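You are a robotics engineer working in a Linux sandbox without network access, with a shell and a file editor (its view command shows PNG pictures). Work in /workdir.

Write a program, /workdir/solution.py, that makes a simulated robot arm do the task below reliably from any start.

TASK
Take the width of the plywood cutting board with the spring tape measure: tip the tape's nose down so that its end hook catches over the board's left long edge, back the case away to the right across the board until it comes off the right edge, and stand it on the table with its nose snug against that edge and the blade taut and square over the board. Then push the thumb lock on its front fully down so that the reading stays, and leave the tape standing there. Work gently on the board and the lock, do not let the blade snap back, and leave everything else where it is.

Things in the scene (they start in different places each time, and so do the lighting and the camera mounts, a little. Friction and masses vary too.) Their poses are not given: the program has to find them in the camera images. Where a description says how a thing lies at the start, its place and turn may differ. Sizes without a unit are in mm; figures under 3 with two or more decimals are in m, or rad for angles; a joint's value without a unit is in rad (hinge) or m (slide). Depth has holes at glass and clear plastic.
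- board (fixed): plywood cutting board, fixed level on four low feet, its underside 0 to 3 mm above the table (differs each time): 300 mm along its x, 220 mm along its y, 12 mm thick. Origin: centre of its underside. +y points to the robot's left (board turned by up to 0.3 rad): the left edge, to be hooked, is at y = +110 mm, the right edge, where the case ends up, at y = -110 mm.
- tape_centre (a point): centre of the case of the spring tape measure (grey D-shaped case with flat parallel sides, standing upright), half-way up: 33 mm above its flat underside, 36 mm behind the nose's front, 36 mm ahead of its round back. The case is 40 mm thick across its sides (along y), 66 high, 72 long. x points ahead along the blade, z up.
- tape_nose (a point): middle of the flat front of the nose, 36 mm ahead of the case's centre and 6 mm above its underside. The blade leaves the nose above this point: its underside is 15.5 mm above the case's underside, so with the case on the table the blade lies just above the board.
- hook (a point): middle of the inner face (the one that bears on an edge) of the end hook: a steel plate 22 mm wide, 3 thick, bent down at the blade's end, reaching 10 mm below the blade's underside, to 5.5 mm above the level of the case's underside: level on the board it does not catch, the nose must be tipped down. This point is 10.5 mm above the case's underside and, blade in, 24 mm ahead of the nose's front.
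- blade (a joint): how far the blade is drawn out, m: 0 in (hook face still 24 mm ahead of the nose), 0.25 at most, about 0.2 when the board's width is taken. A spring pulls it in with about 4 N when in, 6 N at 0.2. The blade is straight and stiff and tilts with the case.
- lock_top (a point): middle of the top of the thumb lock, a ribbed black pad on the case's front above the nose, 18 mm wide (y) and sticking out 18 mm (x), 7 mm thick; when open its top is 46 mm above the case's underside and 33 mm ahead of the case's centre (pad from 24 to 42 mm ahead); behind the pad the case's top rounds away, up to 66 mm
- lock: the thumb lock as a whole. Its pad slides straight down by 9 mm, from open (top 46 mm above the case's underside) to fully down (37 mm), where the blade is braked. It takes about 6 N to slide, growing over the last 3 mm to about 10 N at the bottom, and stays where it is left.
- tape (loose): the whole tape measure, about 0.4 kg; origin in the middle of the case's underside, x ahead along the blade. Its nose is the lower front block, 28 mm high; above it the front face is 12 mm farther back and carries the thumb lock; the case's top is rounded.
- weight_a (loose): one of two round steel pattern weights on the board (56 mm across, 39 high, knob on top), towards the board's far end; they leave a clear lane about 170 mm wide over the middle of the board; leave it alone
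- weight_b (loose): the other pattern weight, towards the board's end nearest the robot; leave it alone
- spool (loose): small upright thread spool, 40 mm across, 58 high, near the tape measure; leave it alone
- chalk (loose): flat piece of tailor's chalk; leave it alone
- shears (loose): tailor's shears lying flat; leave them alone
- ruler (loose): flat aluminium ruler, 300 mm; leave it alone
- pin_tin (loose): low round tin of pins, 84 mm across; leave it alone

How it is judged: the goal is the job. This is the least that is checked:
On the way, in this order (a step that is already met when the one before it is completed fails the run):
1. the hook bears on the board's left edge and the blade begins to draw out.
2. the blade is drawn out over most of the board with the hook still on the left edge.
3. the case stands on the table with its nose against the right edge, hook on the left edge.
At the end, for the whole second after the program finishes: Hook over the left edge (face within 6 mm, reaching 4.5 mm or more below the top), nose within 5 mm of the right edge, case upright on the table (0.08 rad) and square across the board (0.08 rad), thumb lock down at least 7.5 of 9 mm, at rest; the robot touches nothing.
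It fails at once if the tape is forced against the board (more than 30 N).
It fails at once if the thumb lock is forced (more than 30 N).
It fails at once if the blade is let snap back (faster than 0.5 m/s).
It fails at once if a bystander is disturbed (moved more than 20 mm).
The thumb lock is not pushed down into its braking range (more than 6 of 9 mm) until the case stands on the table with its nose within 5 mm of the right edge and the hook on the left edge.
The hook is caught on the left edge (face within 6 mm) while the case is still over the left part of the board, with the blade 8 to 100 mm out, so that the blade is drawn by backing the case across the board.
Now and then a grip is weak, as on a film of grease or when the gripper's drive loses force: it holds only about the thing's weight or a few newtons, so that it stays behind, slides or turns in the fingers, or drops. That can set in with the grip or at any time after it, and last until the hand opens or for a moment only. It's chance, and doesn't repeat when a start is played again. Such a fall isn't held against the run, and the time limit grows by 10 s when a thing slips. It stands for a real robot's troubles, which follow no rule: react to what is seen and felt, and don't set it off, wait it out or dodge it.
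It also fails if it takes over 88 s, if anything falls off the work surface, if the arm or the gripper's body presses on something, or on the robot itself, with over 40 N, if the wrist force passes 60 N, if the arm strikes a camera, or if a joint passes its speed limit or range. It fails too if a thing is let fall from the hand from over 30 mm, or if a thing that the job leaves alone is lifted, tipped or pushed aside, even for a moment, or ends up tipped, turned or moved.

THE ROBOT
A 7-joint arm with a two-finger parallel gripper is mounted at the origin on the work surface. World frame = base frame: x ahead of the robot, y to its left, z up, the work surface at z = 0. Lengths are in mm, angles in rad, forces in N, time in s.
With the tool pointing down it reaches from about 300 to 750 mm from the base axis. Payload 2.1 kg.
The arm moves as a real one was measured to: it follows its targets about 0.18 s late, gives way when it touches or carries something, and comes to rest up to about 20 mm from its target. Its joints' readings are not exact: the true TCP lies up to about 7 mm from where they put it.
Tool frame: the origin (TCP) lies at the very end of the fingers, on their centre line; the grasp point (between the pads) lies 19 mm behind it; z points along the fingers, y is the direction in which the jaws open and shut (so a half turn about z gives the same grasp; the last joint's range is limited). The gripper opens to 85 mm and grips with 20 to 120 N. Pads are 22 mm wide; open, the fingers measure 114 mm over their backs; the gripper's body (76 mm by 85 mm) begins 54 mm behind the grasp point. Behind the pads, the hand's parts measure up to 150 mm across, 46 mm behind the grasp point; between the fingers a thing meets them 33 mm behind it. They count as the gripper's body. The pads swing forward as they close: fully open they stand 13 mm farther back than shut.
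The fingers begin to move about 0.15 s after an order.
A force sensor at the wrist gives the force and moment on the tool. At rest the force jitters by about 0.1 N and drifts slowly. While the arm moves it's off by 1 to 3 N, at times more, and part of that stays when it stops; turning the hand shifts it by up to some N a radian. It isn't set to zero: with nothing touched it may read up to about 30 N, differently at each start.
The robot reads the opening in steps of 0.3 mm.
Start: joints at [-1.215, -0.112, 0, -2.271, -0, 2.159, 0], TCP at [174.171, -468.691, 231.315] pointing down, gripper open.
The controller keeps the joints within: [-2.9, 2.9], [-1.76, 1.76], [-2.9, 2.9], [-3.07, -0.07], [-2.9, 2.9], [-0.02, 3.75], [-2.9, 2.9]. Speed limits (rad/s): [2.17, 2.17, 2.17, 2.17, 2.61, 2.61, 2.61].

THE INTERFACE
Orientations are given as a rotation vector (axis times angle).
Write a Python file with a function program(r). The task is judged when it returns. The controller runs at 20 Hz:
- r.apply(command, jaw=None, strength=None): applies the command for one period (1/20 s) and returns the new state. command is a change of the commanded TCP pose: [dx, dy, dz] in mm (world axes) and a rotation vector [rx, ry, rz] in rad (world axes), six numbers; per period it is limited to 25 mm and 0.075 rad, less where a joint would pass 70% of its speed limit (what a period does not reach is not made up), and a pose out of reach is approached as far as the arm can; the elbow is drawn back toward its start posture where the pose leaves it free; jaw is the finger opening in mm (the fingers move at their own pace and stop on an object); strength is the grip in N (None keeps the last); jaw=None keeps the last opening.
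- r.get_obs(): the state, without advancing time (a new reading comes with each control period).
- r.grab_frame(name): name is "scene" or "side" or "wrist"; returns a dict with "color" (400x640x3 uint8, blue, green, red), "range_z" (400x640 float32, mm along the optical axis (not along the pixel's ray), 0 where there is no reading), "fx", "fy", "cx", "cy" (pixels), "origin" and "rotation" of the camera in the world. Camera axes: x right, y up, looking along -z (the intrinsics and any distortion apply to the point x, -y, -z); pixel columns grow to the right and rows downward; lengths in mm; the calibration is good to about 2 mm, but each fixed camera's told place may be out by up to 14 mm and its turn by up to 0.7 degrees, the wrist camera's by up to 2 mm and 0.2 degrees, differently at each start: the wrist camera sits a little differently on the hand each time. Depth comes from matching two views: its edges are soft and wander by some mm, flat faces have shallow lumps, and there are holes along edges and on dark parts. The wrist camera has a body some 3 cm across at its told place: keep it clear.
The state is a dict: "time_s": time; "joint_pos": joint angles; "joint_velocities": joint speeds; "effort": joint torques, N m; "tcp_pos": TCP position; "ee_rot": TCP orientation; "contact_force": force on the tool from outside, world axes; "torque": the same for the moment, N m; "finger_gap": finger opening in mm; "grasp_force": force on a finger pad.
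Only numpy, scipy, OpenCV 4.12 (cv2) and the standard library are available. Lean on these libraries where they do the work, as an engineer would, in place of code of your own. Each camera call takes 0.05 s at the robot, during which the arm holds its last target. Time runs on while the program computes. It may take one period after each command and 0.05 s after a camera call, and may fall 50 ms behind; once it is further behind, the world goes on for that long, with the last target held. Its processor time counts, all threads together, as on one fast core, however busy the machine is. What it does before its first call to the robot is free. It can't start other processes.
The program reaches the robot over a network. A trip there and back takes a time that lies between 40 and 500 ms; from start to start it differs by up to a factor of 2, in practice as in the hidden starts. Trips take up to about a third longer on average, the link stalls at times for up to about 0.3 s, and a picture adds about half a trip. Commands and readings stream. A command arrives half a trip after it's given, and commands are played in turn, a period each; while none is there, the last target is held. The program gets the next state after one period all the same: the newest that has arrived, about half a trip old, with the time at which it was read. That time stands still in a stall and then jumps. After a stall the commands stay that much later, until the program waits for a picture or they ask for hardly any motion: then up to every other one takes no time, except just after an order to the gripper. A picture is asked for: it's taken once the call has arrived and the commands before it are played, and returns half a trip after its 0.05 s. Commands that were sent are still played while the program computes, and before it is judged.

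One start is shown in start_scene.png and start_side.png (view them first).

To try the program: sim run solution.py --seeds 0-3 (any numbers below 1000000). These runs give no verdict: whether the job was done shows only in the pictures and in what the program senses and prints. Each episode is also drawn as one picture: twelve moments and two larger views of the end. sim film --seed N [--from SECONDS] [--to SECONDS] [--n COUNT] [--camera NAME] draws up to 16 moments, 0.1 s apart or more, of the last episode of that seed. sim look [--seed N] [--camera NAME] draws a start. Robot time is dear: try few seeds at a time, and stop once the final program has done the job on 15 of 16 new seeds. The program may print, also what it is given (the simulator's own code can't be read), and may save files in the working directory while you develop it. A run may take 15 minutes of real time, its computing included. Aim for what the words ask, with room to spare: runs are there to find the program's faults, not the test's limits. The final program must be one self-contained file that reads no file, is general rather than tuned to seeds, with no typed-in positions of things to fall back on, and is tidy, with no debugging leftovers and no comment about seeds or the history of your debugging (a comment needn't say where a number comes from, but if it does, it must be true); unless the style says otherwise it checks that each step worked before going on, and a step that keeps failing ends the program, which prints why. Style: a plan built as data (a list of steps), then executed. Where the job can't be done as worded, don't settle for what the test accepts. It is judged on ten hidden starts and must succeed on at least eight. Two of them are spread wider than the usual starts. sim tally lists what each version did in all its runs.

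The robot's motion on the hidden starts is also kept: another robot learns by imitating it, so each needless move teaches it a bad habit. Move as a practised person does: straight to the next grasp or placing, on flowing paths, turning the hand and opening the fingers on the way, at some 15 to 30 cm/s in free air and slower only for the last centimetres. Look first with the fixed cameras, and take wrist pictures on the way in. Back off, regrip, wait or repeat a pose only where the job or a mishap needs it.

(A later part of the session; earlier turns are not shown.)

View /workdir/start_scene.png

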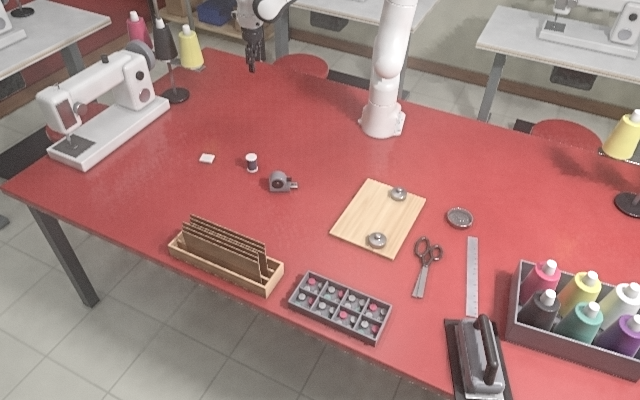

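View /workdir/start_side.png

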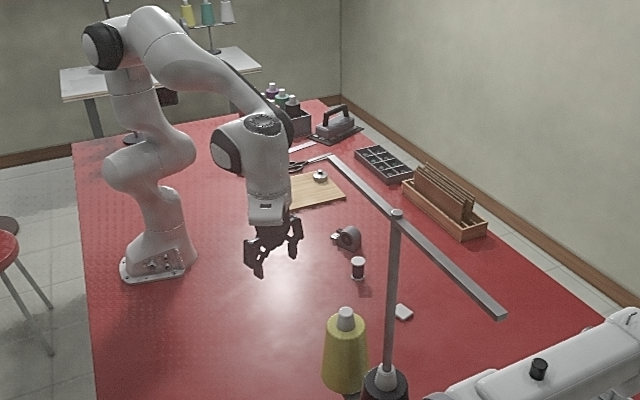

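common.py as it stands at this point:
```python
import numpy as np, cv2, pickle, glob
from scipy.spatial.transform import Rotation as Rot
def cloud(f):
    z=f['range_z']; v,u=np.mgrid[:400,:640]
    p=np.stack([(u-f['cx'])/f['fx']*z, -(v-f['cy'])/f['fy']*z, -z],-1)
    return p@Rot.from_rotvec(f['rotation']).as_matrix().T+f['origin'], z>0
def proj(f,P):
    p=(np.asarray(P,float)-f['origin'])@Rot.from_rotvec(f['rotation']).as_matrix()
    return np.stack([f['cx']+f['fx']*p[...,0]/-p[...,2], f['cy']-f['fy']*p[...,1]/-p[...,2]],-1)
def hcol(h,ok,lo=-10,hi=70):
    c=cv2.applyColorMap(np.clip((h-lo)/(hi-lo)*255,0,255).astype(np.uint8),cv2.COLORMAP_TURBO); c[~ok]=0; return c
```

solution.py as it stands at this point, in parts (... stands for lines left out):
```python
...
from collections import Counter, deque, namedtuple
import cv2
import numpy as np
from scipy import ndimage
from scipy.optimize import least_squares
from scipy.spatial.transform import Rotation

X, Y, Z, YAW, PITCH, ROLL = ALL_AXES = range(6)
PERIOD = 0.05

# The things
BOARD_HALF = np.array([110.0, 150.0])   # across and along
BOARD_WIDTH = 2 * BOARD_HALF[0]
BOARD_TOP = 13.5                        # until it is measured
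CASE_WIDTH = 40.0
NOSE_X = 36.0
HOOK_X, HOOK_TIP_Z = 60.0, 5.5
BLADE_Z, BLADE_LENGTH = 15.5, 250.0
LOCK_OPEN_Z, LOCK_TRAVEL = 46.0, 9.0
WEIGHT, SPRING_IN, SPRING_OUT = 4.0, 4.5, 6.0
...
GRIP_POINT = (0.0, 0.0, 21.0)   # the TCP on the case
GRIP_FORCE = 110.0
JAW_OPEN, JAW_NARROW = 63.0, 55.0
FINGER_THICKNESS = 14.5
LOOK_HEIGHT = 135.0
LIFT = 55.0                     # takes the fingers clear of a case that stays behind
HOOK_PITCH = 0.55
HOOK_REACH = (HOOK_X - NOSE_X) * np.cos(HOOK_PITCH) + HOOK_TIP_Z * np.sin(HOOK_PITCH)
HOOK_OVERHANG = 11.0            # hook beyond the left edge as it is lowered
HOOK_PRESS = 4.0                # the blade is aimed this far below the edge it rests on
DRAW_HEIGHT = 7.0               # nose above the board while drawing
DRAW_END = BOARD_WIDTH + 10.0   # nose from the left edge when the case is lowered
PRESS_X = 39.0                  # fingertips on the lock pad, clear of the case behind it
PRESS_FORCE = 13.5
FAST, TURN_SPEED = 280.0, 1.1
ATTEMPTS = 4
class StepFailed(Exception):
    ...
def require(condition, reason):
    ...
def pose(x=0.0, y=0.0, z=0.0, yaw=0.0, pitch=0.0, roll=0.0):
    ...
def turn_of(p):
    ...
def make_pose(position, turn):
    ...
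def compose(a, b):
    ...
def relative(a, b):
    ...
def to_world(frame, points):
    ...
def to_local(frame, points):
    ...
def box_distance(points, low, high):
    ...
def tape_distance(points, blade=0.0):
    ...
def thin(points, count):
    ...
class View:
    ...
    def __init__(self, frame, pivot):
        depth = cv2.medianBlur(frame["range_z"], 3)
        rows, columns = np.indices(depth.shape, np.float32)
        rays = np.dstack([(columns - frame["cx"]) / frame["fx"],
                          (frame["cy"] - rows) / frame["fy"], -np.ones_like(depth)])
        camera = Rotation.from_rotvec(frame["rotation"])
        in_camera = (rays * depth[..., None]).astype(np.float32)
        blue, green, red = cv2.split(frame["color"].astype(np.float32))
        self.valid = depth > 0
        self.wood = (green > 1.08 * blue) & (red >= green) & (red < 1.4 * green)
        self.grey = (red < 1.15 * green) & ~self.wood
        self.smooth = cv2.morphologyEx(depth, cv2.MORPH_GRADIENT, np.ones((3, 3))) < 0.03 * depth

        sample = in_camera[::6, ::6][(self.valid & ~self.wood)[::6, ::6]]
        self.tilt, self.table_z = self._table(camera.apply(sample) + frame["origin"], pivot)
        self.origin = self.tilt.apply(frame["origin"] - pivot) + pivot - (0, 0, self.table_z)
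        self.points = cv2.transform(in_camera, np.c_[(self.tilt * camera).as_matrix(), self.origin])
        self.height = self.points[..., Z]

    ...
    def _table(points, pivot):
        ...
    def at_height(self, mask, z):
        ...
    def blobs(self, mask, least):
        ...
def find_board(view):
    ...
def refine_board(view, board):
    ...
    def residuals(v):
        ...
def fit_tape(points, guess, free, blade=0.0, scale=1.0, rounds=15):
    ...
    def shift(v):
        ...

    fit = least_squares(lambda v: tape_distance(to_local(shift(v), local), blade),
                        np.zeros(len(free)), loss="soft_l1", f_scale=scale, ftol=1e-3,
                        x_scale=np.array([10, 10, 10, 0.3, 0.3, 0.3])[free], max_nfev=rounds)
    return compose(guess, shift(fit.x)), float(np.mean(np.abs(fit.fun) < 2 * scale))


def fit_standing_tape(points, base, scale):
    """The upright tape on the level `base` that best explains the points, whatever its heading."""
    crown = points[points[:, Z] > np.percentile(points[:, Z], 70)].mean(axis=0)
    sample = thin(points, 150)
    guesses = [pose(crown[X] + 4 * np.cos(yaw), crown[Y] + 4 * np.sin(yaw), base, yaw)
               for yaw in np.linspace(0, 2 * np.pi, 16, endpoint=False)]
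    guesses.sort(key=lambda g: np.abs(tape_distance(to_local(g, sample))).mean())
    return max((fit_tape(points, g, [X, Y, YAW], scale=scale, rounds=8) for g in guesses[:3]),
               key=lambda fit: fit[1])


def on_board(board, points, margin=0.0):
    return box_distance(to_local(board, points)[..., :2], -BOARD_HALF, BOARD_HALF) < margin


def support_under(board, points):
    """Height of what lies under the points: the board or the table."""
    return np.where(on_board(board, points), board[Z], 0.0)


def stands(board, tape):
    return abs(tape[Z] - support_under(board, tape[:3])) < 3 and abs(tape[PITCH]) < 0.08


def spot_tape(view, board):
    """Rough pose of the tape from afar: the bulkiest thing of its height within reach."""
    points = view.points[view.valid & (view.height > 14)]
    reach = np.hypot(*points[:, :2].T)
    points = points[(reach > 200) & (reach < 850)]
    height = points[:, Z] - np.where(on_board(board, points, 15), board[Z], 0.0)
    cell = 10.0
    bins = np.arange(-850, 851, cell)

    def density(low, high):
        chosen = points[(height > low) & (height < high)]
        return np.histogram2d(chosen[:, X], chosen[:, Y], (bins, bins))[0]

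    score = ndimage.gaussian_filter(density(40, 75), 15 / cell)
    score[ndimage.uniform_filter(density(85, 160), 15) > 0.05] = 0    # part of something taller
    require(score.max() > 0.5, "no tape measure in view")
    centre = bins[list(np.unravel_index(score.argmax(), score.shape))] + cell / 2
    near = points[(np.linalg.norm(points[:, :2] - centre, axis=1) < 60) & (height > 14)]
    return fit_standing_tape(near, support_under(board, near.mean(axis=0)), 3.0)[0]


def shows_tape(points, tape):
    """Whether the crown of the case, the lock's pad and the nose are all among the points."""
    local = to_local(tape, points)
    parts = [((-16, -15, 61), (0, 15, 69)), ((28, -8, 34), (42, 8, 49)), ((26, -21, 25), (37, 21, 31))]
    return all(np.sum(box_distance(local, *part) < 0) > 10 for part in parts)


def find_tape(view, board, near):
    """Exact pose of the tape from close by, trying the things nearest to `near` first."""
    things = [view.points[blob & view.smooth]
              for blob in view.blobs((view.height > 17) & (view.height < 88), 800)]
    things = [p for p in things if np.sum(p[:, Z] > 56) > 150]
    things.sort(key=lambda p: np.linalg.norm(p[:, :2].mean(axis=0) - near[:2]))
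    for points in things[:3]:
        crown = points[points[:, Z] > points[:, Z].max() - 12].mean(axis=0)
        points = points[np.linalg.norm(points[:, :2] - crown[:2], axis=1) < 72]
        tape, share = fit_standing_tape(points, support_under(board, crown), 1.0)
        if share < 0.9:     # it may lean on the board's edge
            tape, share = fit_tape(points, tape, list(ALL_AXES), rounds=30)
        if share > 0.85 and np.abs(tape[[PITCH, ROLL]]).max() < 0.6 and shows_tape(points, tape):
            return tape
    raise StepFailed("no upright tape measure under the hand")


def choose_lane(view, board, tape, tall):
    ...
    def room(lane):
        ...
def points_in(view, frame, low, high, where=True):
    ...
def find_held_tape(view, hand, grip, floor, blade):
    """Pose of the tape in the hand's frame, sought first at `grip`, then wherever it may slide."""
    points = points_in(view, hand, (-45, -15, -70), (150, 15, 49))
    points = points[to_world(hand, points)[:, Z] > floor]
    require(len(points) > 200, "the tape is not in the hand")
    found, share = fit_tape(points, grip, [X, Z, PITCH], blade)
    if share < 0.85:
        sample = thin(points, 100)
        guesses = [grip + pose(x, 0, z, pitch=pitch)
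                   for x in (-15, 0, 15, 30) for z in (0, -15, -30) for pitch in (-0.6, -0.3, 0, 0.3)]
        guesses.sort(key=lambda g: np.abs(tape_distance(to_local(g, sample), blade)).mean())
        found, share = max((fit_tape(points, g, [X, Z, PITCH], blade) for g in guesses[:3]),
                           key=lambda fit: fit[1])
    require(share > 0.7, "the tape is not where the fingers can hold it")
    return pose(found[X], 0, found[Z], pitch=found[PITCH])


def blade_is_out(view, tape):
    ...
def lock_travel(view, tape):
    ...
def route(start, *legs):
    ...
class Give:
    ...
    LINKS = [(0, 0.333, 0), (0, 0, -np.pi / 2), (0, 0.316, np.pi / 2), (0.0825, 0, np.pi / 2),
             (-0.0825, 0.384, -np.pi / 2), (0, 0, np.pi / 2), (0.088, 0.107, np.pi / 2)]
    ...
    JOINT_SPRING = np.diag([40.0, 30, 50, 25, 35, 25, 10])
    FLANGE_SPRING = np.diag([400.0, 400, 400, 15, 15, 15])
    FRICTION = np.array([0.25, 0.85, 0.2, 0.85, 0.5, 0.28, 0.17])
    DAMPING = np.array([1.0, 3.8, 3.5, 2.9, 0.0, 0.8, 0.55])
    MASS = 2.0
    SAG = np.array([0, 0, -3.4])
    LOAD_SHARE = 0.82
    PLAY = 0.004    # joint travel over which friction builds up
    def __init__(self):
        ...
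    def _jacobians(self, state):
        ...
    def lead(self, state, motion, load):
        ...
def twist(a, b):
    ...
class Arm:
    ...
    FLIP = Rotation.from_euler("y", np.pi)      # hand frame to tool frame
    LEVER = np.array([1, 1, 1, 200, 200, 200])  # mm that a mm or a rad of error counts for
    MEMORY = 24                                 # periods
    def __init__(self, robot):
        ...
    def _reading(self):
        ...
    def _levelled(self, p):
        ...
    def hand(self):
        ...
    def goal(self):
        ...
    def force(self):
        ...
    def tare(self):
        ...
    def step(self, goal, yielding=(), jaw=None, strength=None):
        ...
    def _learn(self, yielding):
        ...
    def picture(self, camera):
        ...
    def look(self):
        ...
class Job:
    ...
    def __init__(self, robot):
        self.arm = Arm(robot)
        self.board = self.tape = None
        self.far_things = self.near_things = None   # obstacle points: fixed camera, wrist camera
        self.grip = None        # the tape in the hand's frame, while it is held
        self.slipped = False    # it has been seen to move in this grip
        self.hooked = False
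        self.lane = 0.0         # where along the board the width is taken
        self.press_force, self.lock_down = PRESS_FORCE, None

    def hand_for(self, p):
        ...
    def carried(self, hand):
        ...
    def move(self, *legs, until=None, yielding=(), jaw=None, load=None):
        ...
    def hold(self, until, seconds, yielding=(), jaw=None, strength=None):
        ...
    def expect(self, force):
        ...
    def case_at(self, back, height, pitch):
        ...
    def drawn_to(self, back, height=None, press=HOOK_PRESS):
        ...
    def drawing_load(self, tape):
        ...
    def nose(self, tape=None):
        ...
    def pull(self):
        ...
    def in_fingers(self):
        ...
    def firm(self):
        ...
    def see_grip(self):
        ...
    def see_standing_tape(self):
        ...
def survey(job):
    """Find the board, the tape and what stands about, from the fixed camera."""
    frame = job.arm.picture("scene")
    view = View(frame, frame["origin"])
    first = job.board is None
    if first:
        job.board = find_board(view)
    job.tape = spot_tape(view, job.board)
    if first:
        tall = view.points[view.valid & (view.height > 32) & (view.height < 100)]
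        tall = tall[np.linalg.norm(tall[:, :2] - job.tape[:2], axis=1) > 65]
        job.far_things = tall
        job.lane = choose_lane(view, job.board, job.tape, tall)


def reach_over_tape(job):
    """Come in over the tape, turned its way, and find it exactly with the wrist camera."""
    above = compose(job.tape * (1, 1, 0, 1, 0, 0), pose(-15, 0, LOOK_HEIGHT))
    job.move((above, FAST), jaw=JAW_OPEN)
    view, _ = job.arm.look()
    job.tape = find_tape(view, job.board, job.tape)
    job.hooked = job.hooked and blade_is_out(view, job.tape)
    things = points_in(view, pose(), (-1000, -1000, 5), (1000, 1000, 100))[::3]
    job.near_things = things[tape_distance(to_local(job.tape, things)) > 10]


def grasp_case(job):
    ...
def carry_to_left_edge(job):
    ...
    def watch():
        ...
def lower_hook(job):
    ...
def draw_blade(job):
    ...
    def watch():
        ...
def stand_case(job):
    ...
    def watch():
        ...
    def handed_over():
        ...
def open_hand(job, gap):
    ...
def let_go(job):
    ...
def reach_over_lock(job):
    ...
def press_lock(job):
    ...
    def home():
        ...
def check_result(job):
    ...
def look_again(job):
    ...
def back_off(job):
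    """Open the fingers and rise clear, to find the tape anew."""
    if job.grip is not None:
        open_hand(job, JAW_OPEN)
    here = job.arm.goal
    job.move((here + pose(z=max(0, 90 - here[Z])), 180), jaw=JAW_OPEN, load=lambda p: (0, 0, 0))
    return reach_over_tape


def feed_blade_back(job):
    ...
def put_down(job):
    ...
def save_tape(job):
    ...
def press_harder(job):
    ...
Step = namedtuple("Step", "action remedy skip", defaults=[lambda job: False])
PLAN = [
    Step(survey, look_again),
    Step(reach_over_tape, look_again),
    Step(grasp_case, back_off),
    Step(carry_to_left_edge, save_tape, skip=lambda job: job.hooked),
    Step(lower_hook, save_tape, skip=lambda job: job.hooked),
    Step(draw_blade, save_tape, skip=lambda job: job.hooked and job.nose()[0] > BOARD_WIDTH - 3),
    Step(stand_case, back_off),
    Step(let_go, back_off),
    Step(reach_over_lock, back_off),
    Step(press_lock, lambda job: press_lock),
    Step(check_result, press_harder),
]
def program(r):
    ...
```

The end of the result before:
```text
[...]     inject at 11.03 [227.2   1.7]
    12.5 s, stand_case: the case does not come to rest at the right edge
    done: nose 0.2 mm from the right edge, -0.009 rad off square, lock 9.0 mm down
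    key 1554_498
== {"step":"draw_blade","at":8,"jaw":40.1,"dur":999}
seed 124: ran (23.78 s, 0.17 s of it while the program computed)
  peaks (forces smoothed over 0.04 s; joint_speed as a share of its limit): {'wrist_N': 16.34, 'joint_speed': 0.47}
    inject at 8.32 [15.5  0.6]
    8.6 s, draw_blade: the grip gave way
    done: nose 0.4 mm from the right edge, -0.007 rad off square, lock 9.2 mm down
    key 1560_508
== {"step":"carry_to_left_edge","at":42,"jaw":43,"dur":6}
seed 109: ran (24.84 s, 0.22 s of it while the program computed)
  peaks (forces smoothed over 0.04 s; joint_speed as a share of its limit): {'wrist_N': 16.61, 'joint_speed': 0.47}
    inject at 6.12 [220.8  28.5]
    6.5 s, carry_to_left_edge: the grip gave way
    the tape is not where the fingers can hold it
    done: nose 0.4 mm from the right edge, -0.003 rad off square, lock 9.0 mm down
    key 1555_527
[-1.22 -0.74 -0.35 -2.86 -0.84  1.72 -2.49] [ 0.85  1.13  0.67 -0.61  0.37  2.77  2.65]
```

```bash
cd /workdir; python3 show.py 1536_478 3 0 0 >/dev/null; cp a.png b.png; python3 show.py 1552_497 10 0 12; cat > v13.py <<'E'
from common import *
import solution as S
np.set_printoptions(precision=2,suppress=True)
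log,fr=pickle.load(open('d/r_1552_497.pk','rb'))
for f in fr:
    if f['cam']=='scene':
        v=S.View(f,f['origin']); b=S.find_board(v); print(b,S.spot_tape(v,b))
print(max((l['o']['joint_pos'][6],l['name']) for l in log))
E
python3 v13.py
```

View /workdir/a.png

View /workdir/b.png

```text
t name | case back,lat,h(nose over board),pitch,yaw hookz | offset(along lat z yaw pitch roll) | F(along lat z) Tpitch | gap gf lag
 0.42 reach_ove  747.7  204.0  215.5 -0.005  0.570  234.6 |    0.0    0.0    0.0      0      0      0 |   -0.1   -0.0    0.1   0.00 |   85.5    0.0    4.5
 0.93 reach_ove  704.6  197.2  214.0 -0.010  0.628  236.7 |   -0.1   -0.1    0.1     -0     -0      0 |   -1.6    0.6   -0.4   0.09 |   63.0    0.0    4.6
 1.42 reach_ove  582.4  186.8  210.9  0.004  0.801  223.8 |   -0.0   -0.5    0.8     -1     -1      0 |   -0.5    0.2    0.7   0.04 |   63.0    0.0    4.9
 1.93 reach_ove  457.1  168.7  196.6  0.006  1.002  209.3 |   -0.0   -0.8    1.8     -2      1     -1 |    0.1   -0.6    0.2   0.02 |   63.0    0.0    6.3
 2.25 reach_ove  366.4  160.9  189.4  0.011  1.129  200.8 |   -0.0   -1.1    2.5     -1      3     -2 |    0.9   -0.2   -0.1   0.04 |   63.0    0.0    6.8
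 2.92 reach_ove  211.1  151.8  176.1  0.032  1.370  184.8 |   -0.1   -0.1    3.1     -0      6     -2 |    0.3    1.7   -0.4   0.06 |   63.0    0.0    7.8
 3.42 reach_ove   64.1  127.6  161.9  0.003  1.569  177.2 |   -0.2   -0.1    3.8      0      9     -5 |    0.5   -0.3   -0.2   0.09 |   63.0    0.0    8.4
 3.92 reach_ove  -84.2  112.9  149.6  0.004  1.784  165.4 |   -0.3   -0.4    4.0      0     10     -8 |   -0.1    0.4   -1.3   0.09 |   63.0    0.0    8.4
 4.42 reach_ove -222.5  101.9  138.7 -0.025  1.966  148.6 |   -0.1   -0.0    4.2     -1      8    -14 |   -0.8    1.2   -0.1   0.11 |   63.0    0.0    8.2
 5.57 reach_ove -358.7   76.9  122.0 -0.041  2.151  123.0 |    0.2    0.4    4.5     -6      4    -18 |    0.7    1.0    0.3   0.04 |   63.0    0.0    9.5
 6.08 reach_ove -337.8   70.2  136.3 -0.014  2.108  147.2 |   -1.1    0.1    4.3    -10      1    -19 |    0.5   -1.0   -0.3   0.21 |   63.0    0.0    9.4
 6.58 reach_ove -232.6   45.5  167.7  0.025  1.798  189.0 |   -1.6   -1.2    5.3    -14      6    -23 |    0.4   -1.2    2.0   0.15 |   63.0    0.0    6.4
 7.08 reach_ove  -67.5   65.0  120.3 -0.034  1.471  133.5 |   -1.9   -2.2    5.4    -13      5    -27 |    0.8    0.8    0.1   0.11 |   63.0    0.0    5.0
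 7.58 reach_ove   70.4   64.1  123.4 -0.019  1.146  140.3 |   -2.2   -2.9    5.6    -10      3    -27 |   -2.1    0.3   -0.4   0.33 |   63.0    0.0    4.4
 8.07 reach_ove  168.1   63.5  122.1 -0.020  0.893  141.0 |   -2.5   -3.5    5.9     -6      2    -27 |   -1.1   -1.0    0.0   0.11 |   63.0    0.0    5.6
 8.57 reach_ove  308.8   62.7  122.7 -0.012  0.551  141.7 |   -2.8   -4.3    6.0     -4     -1    -27 |    0.2    0.0    1.0   0.06 |   63.0    0.0    6.4
 9.07 reach_ove  442.1   69.1  125.0 -0.001  0.215  140.7 |   -2.9   -4.4    6.2     -2     -1    -28 |    0.1    0.4   -0.4  -0.04 |   63.0    0.0    6.8
 9.93 grasp_cas  641.7   58.0  116.6 -0.007 -0.250  136.4 |   -3.9   -5.1    6.2     -4      5    -29 |   -1.5   -0.1   -0.2  -0.01 |   63.0    0.0    7.0
10.44 grasp_cas  623.6   54.4   95.6 -0.008 -0.182  116.0 |  -11.1   -8.9    2.2    -24     17    -20 |   -1.1   -0.1    0.4  -0.09 |   63.0    0.0    7.0
10.94 grasp_cas  607.5   51.5   21.8  0.003 -0.095   35.7 |  -14.0   -9.7    0.9    -36     19    -20 |   -1.1   -0.4   -0.4  -0.14 |   63.0    0.0    6.7
11.43 grasp_cas  604.1   51.5    9.6 -0.005 -0.083   27.9 |  -18.8   -9.2    0.9    -53     18    -15 |   -0.7    0.0    0.1  -0.11 |   63.0    0.0    6.7
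11.94 grasp_cas  600.4   49.9    9.0 -0.009 -0.078   29.6 |  -19.1   -9.3    1.1    -54     17    -15 |   -0.5   -0.4   -2.4   0.01 |   38.9  110.5    6.7
[508.79 111.63  13.5    1.36   0.     0.  ] [529.66 629.79   0.     3.62   0.     0.  ]
[510.43 111.03  13.5    1.36   0.     0.  ] [ 346.09 -360.05    0.      1.14    0.      0.  ]
(np.float64(2.6344454856669275), 'lower_hook')
```

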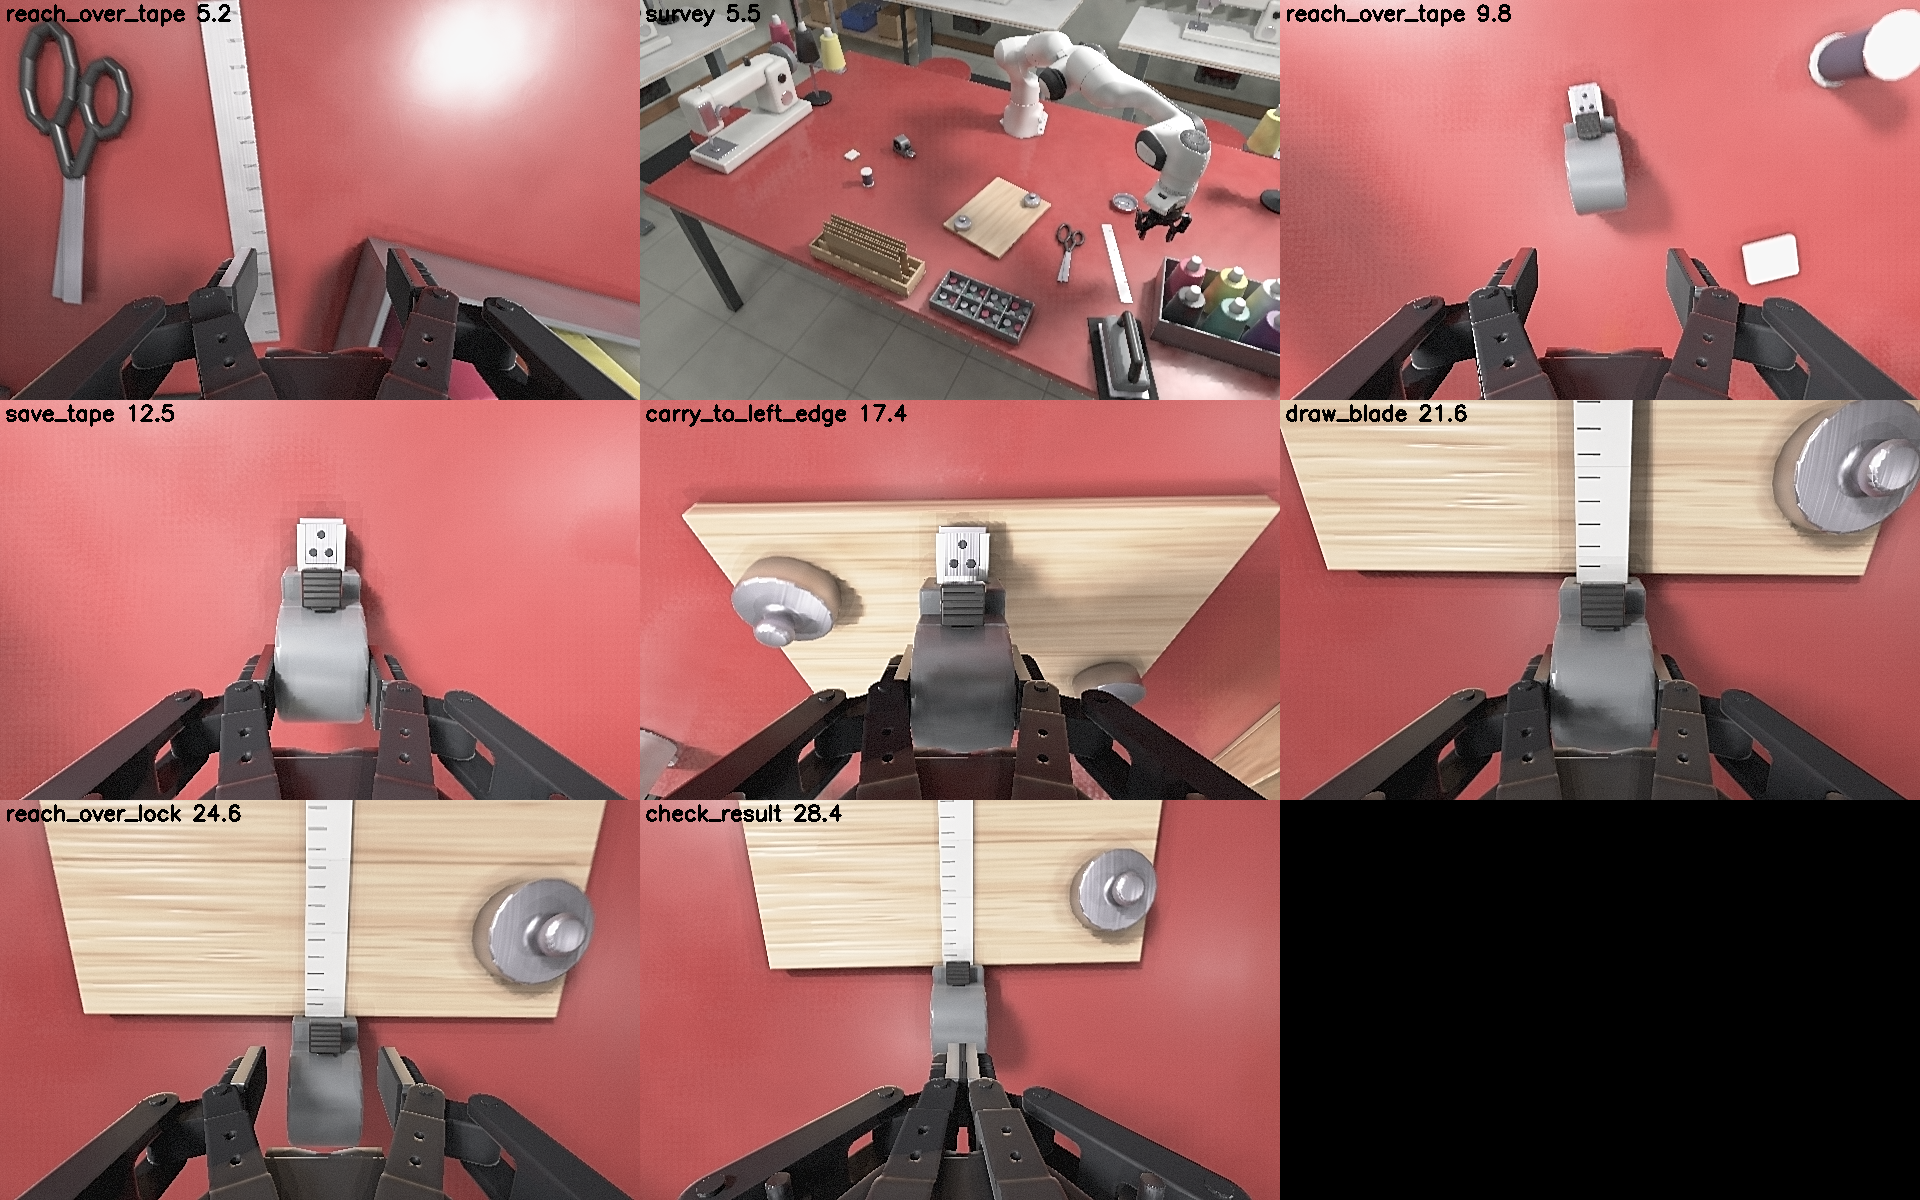

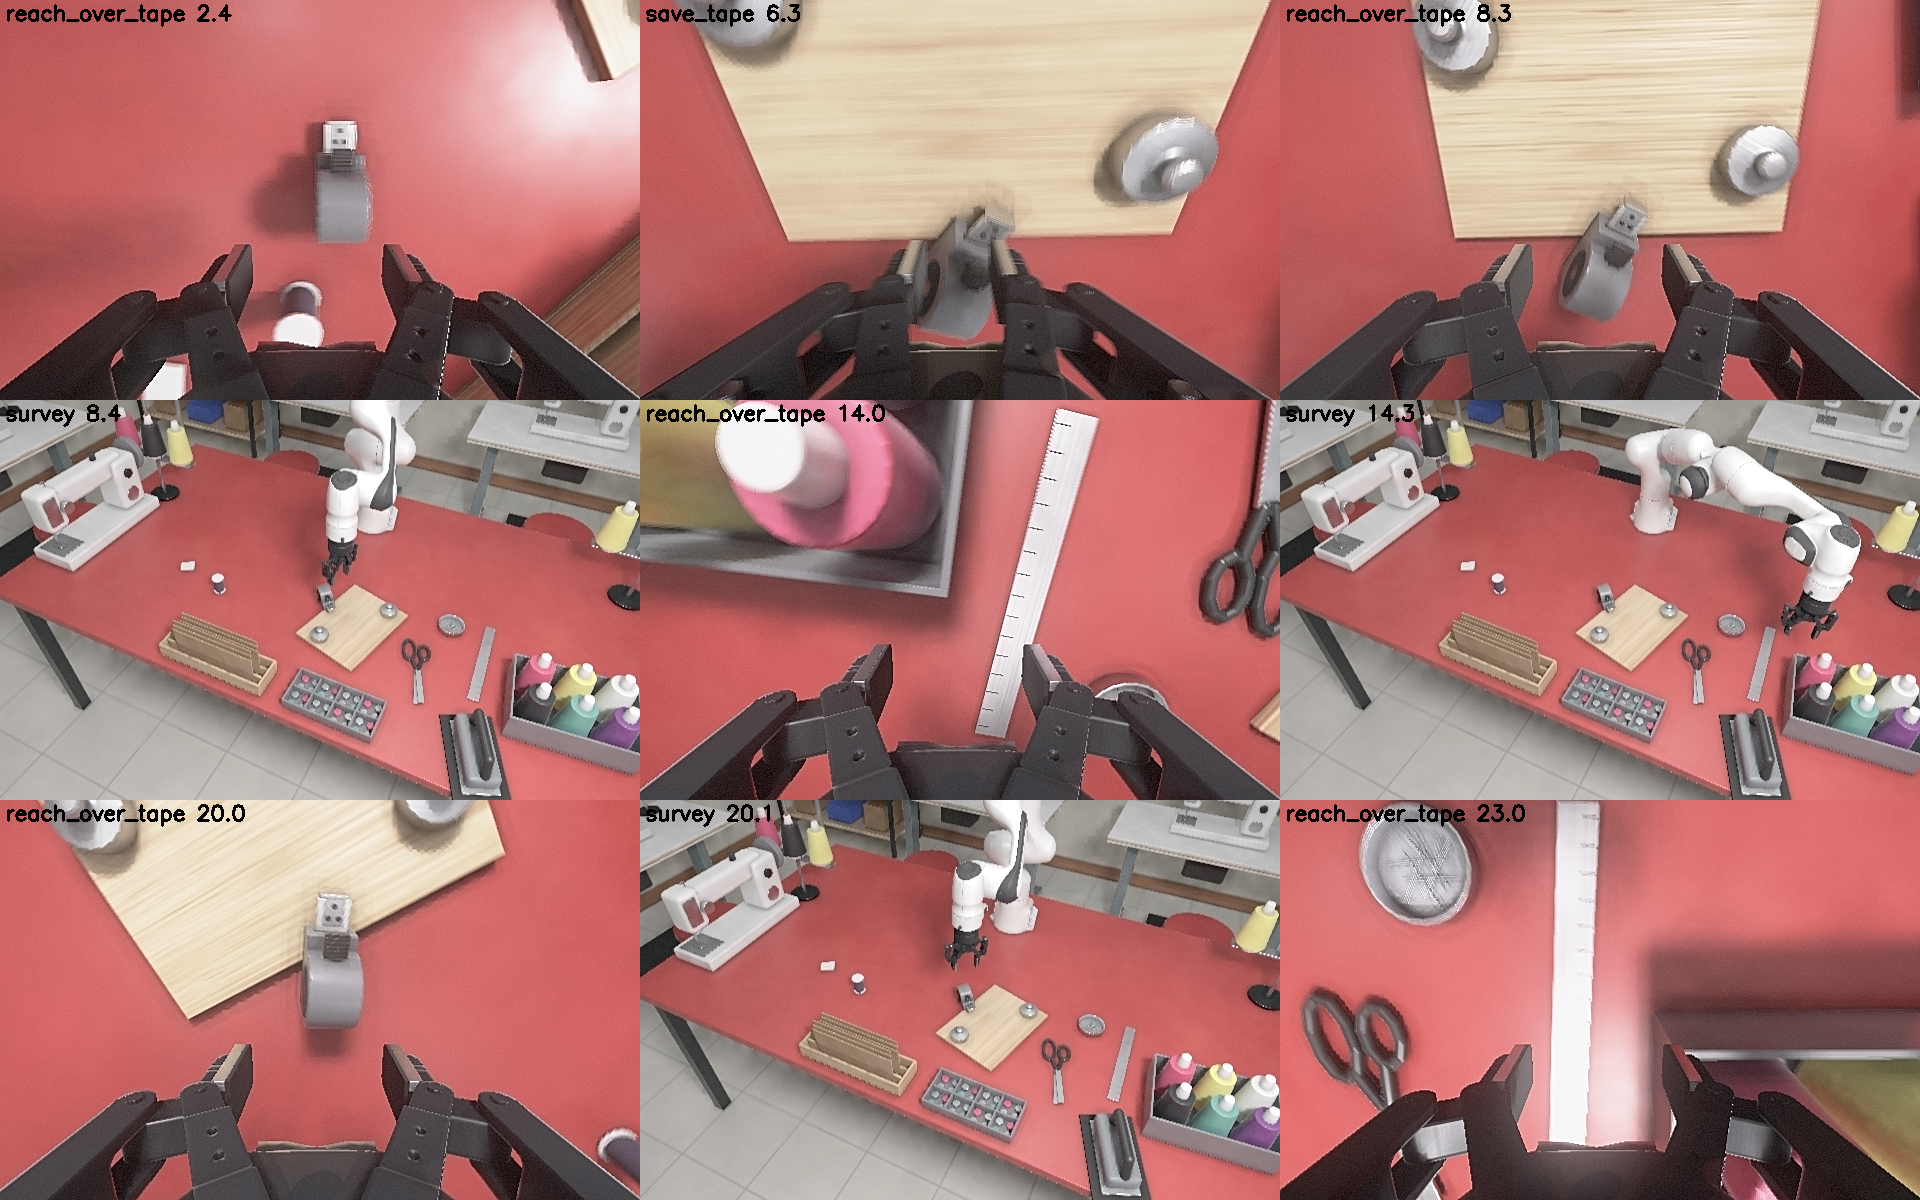

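```bash
cd /workdir; python3 - <<'E'
s=open('solution.py').read()
a=s.index("def spot_tape("); b=s.index("def shows_tape")
s=s[:a]+'''def floor_counts(points):
    """Number of points over each cell of the work surface."""
    return np.histogram2d(points[:, X], points[:, Y], (GRID, GRID))[0]


def free_floor(view):
    """The cells within reach that are not at or beside something taller than the tape."""
    taller = floor_counts(view.points[view.valid & (view.height > 90) & (view.height < 160)])
    middle = GRID[:-1] + CELL / 2
    reach = np.hypot(middle[:, None], middle)
    return (ndimage.uniform_filter(taller, 15) < 0.05) & (reach > 230) & (reach < 800)


def spot_tape(view, board, free):
    """Rough pose of the tape from afar: the bulkiest grey thing of its height."""
    raised = view.valid & (view.height > 14) & (view.height < 90)
    points, grey = view.points[raised], view.grey[raised]
    height = points[:, Z] - np.where(on_board(board, points, 15), board[Z], 0.0)
    counts = floor_counts(points[grey & (height > 40) & (height < 75)])
    score = ndimage.gaussian_filter(counts, 15 / CELL) * free
    require(score.max() > 1, "no tape measure in view")
    centre = GRID[list(np.unravel_index(score.argmax(), score.shape))] + CELL / 2
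    near = points[(np.linalg.norm(points[:, :2] - centre, axis=1) < 60) & (height > 14)]
    return fit_standing_tape(near, support_under(board, near.mean(axis=0)), 3.0)[0]


'''+s[b:]
s=s.replace("PERIOD = 0.05\n","PERIOD = 0.05\nCELL = 10.0\nGRID = np.arange(-1000, 1001, CELL)     # over the work surface\n")
s=s.replace("(red < 1.15 * green) & ~self.wood","(red < 1.3 * green) & ~self.wood")
s=s.replace('''        job.board = find_board(view)
    job.tape = spot_tape(view, job.board)''','''        job.board, job.free = find_board(view), free_floor(view)
    job.tape = spot_tape(view, job.board, job.free)''').replace("self.board = self.tape = None","self.board = self.tape = self.free = None")
s=s.replace("first = job.board is None","first = job.tape is None")
open('solution.py','w').write(s)
E
cat > v14.py <<'E'
from common import *
import solution as S
from scipy import ndimage
np.set_printoptions(precision=2,suppress=True,linewidth=200)
sets=[[pickle.load(open(f,'rb'))] for f in glob.glob('d/g_*')]+[[pickle.load(open(f,'rb'))['scene']] for f in glob.glob('d/s_*')]+[[x for x in pickle.load(open(f,'rb'))[1] if x['cam']=='scene'] for f in glob.glob('d/r_*')]
res=[]
for fs in sets:
    for j,f in enumerate(fs):
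        v=S.View(f,f['origin'])
        if j==0: b=S.find_board(v); free=S.free_floor(v)
        t=S.spot_tape(v,b,free)
        raised = v.valid & (v.height > 14) & (v.height < 90); P=v.points[raised]; h=P[:,2]-np.where(S.on_board(b,P,15),b[2],0)
        sc=ndimage.gaussian_filter(S.floor_counts(P[v.grey[raised]&(h>40)&(h<75)]),1.5)*free; top=sc.max(); i,k=np.unravel_index(sc.argmax(),sc.shape); sc[i-5:i+6,k-5:k+6]=0
        tall = v.points[v.valid & (v.height > 32) & (v.height < 100)]; tall = tall[np.linalg.norm(tall[:, :2] - t[:2], axis=1) > 65]
        res.append((sc.max()/top,top,*t[[0,1,3]],*S.GRID[list(np.unravel_index(sc.argmax(),sc.shape))],j,S.choose_lane(v,b,t,tall)))
res=np.array(sorted(res)); print(len(res)); print(res[-10:]); print(res.min(0),res.max(0)); print(res[res[:,-1]!=0])
log,fr=pickle.load(open('d/r_1536_478.pk','rb')); b=log[-1]['board']
for f in [f for f in fr if f['name']=='reach_over_tape'][1::2]:
    v=S.View(f,f['obs']['tcp_pos'])
    for blob in v.blobs((v.height>17)&(v.height<88),800):
        p=v.points[blob&v.smooth]
        if np.sum(p[:,2]>56)<150: continue
        crown=p[p[:,2]>p[:,2].max()-12].mean(0); p=p[np.linalg.norm(p[:,:2]-crown[:2],axis=1)<72]
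        t,sh=S.fit_standing_tape(p,S.support_under(b,crown),1.); t2,sh2=S.fit_tape(p,t,list(range(6)),rounds=30); print(len(p),crown,t,sh,t2,sh2,S.shows_tape(p,t2))
E
python3 v14.py
```

```text
67
[[   0.75    5.42  517.27 -362.91    1.52  440.   -290.      0.      0.  ]
 [   0.76    5.05  396.08 -340.26    1.01  550.   -310.      0.      0.  ]
 [   0.78    4.44  442.65 -401.      1.42  550.   -290.      0.      0.  ]
 [   0.78    4.45  428.01 -327.84    1.48  580.   -260.      0.      0.  ]
 [   0.78    4.45  428.01 -327.84    1.48  580.   -260.      0.      0.  ]
 [   0.8     4.68  426.21 -223.19    1.89  600.   -320.      0.      0.  ]
 [   0.82    4.94  545.74 -417.05    1.57  620.   -290.      0.      0.  ]
 [   0.84    3.93  343.97 -396.91    1.68  580.   -330.      0.      0.  ]
 [   0.86    4.1   398.7  -371.51    1.9   580.   -250.      0.      0.  ]
 [   0.87    4.47  420.22 -406.65    1.72  570.   -270.      0.      0.  ]]
[   0.37    3.93  343.97 -424.28    0.75  370.   -370.      0.    -30.  ] [   0.87    6.56  689.3    34.66    2.55  620.   -250.      3.      0.  ]
[[   0.55    5.89  502.18   34.66    0.84  590.   -330.      1.    -25.  ]
 [   0.61    5.98  501.63   33.63    0.75  590.   -330.      3.    -25.  ]
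 [   0.61    5.71  501.72   33.09    0.85  590.   -330.      2.    -30.  ]
 [   0.65    5.21  391.62 -260.95    1.66  560.   -300.      0.    -30.  ]]
5167 [509.65  25.68  69.48] [519.11  33.8    0.     0.81   0.     0.  ] 0.28289473684210525 [504.52  28.34   5.25   0.81   0.24   0.16] 0.46710526315789475 True
5774 [507.67  22.78  69.49] [514.15  33.37   0.     0.8    0.     0.  ] 0.20723684210526316 [502.71  24.14   6.12   0.89   0.26   0.05] 0.5197368421052632 False
```

```bash
cd /workdir; python3 - <<'E'
s=open('solution.py').read()
s=s.replace('''        if share < 0.9:     # it may lean on the board's edge
            tape, share = fit_tape(points, tape, list(ALL_AXES), rounds=30)
''','''        if share < 0.9:
            tape, share = fit_leaning_tape(points, crown)
''')
a=s.index("def fit_standing_tape"); b=s.index("def on_board")
s=s[:a]+'''def best_fit(points, guesses, free, blade=0.0, scale=1.0, rounds=15):
    """The best of the fits from the three most promising guesses."""
    sample = thin(points, 150)
    guesses = sorted(guesses, key=lambda g: np.abs(tape_distance(to_local(g, sample), blade)).mean())
    return max((fit_tape(points, g, free, blade, scale, rounds) for g in guesses[:3]),
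               key=lambda fit: fit[1])


def fit_standing_tape(points, base, scale):
    """The upright tape on the level `base` that best explains the points, whatever its heading."""
    crown = points[points[:, Z] > np.percentile(points[:, Z], 70)].mean(axis=0)
    guesses = [pose(crown[X] + 4 * np.cos(yaw), crown[Y] + 4 * np.sin(yaw), base, yaw) for yaw in HEADINGS]
    return best_fit(points, guesses, [X, Y, YAW], scale=scale, rounds=8)


def fit_leaning_tape(points, crown):
    """The same for a tape that has come down with one end on the board's edge."""
    guesses = [compose(pose(crown[X], crown[Y], crown[Z] - 26, yaw, pitch), pose(6, 0, -36))
               for yaw in HEADINGS for pitch in (-0.3, 0, 0.3)]
    return best_fit(points, guesses, list(ALL_AXES), rounds=25)


'''+s[b:]
a=s.index("        sample = thin(points, 100)"); b=s.index('    require(share > 0.7')
s=s[:a]+'''        guesses = [grip + pose(x, 0, z, pitch=pitch)
                   for x in (-15, 0, 15, 30) for z in (0, -15, -30) for pitch in (-0.6, -0.3, 0, 0.3)]
        found, share = best_fit(points, guesses, [X, Z, PITCH], blade)
'''+s[b:]
s=s.replace("PERIOD = 0.05\n","PERIOD = 0.05\nHEADINGS = np.linspace(0, 2 * np.pi, 16, endpoint=False)\n")
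open('solution.py','w').write(s)
E
cat > v15.py <<'E'
exec(open('v14.py').read().split('res=[]')[0])
D=[]
for fs in sets:
    f=fs[0]; v=S.View(f,f['origin']); b=S.find_board(v); free=S.free_floor(v); t=S.spot_tape(v,b,free)
    raised = v.valid & (v.height > 14) & (v.height < 90); P=v.points[raised]; h=P[:,2]-np.where(S.on_board(b,P,15),b[2],0)
    D.append((P,h,v.grey[raised],free,t,np.sum((P-v.origin)**2,1)/1.7e3**2,f['color'][raised]))
for lo in (25,32,40):
  for sg in (1.5,2,2.5):
    for g in (0,1):
      R=[]
      for P,h,gr,free,t,w,c in D:
        m=(h>lo)&(h<75)&(gr|(g==0)); sc=ndimage.gaussian_filter(np.histogram2d(P[m,0],P[m,1],(S.GRID,S.GRID),weights=w[m])[0],sg)*free
        pk=(sc==ndimage.maximum_filter(sc,5)); d=np.hypot(S.GRID[:-1,None]+5-t[0],S.GRID[:-1]+5-t[1])
        R.append((sc[pk&(d>45)].max()/sc[d<45].max(),d.ravel()[sc.argmax()],sc.max()))
      R=np.array(R); print(lo,sg,g,np.sort(R[:,0])[-3:],R[:,1].max().round(),R[:,2].min().round(2))
log,fr=pickle.load(open('d/r_1536_478.pk','rb')); b=log[-1]['board']
for f in [f for f in fr if f['name']=='reach_over_tape'][1::2]:
    v=S.View(f,f['obs']['tcp_pos']); print(S.find_tape(v,b,f['obs']['tcp_pos']))
E
python3 v15.py
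```

```text
25 1.5 0 [0.76 0.8  0.86] 24.0 6.92
25 1.5 1 [0.74 0.74 0.77] 24.0 5.27
25 2 0 [0.7  0.71 0.79] 20.0 4.98
25 2 1 [0.7  0.71 0.71] 22.0 3.82
25 2.5 0 [0.67 0.68 0.75] 19.0 3.73
25 2.5 1 [0.66 0.69 0.69] 20.0 2.78
32 1.5 0 [0.77 0.78 0.87] 21.0 5.98
32 1.5 1 [0.76 0.76 0.77] 22.0 4.99
32 2 0 [0.71 0.72 0.81] 19.0 4.33
32 2 1 [0.72 0.72 0.72] 20.0 3.56
32 2.5 0 [0.66 0.7  0.78] 19.0 3.21
32 2.5 1 [0.69 0.7  0.7 ] 20.0 2.58
40 1.5 0 [0.72 0.78 0.82] 19.0 4.94
40 1.5 1 [0.75 0.76 0.77] 19.0 4.56
40 2 0 [0.68 0.72 0.79] 17.0 3.6
40 2 1 [0.72 0.73 0.74] 19.0 3.22
40 2.5 0 [0.67 0.67 0.79] 16.0 2.64
40 2.5 1 [0.71 0.71 0.74] 19.0 2.31
[512.33  33.43   8.72   0.76  -0.21   0.13]
[511.38  33.69   8.63   0.77  -0.21   0.13]
```

```bash
cd /workdir; python3 - <<'E'
s=open('solution.py').read()
s=s.replace('''def floor_counts(points):
    """Number of points over each cell of the work surface."""
    return np.histogram2d(points[:, X], points[:, Y], (GRID, GRID))[0]''','''def floor_counts(points, weights=None):
    """Number of points over each cell of the work surface."""
    return np.histogram2d(points[:, X], points[:, Y], (GRID, GRID), weights=weights)[0]''')
s=s.replace('''    counts = floor_counts(points[grey & (height > 40) & (height < 75)])
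    score = ndimage.gaussian_filter(counts, 15 / CELL) * free
    require(score.max() > 1, "no tape measure in view")
''','''    upper = points[grey & (height > 32) & (height < 75)]
    areas = np.sum((upper - view.origin) ** 2, axis=1) / view.focal ** 2
    score = ndimage.gaussian_filter(floor_counts(upper, areas), 20 / CELL) * free
    require(score.max() > 15, "no tape measure in view")
''').replace("        self.valid = depth > 0\n","        self.focal = frame[\"fx\"]\n        self.valid = depth > 0\n")
open('solution.py','w').write(s)
E
python3 - <<'E'
import os; os.chdir('/workdir')
exec(open('v14.py').read().split('res=[]')[0])
T=[]
for fs in sets:
    v=S.View(fs[0],fs[0]['origin']); b=S.find_board(v); T.append(S.spot_tape(v,b,S.free_floor(v))[[0,1,3]])
print(len(T),np.min(T,0),np.max(T,0))
E
cat solution.py inj.py tail.py > dev.py
t(){ echo "$2" > inj.json; echo "== $2"; sim run dev.py --seeds $1 | grep -v -e drawn -e '1 run' -e printed; }
t 15 '{"step":"carry_to_left_edge","at":28,"jaw":43,"dur":6}'
t 119 '{"step":"draw_blade","at":45,"jaw":39.6,"dur":999}'; python3 show.py 1536_478 3 0 0
```

View /workdir/a.png

```text
63 [ 343.97 -424.28    1.  ] [ 689.3  -205.38    2.55]
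== {"step":"carry_to_left_edge","at":28,"jaw":43,"dur":6}
seed 15: ran (25.06 s, 0.38 s of it while the program computed)
  peaks (forces smoothed over 0.04 s; joint_speed as a share of its limit): {'wrist_N': 15.1, 'joint_speed': 0.72}
    inject at 5.53 [308.7  36.8]
    5.9 s, carry_to_left_edge: the grip gave way
    the tape is not where the fingers can hold it
    done: nose 0.5 mm from the right edge, -0.014 rad off square, lock 9.1 mm down
    key 1536_478
== {"step":"draw_blade","at":45,"jaw":39.6,"dur":999}
seed 119: ran (36.48 s, 0.29 s of it while the program computed)
  peaks (forces smoothed over 0.04 s; joint_speed as a share of its limit): {'wrist_N': 15.96, 'joint_speed': 0.58}
    3.9 s, carry_to_left_edge: the grip gave way
    6.0 s, carry_to_left_edge: the grip gave way
    inject at 13.99 [139.9   7.6]
    14.3 s, draw_blade: the grip gave way
    done: nose 0.0 mm from the right edge, -0.011 rad off square, lock 8.7 mm down
    key 1552_497
t name | case back,lat,h(nose over board),pitch,yaw hookz | offset(along lat z yaw pitch roll) | F(along lat z) Tpitch | gap gf lag
```

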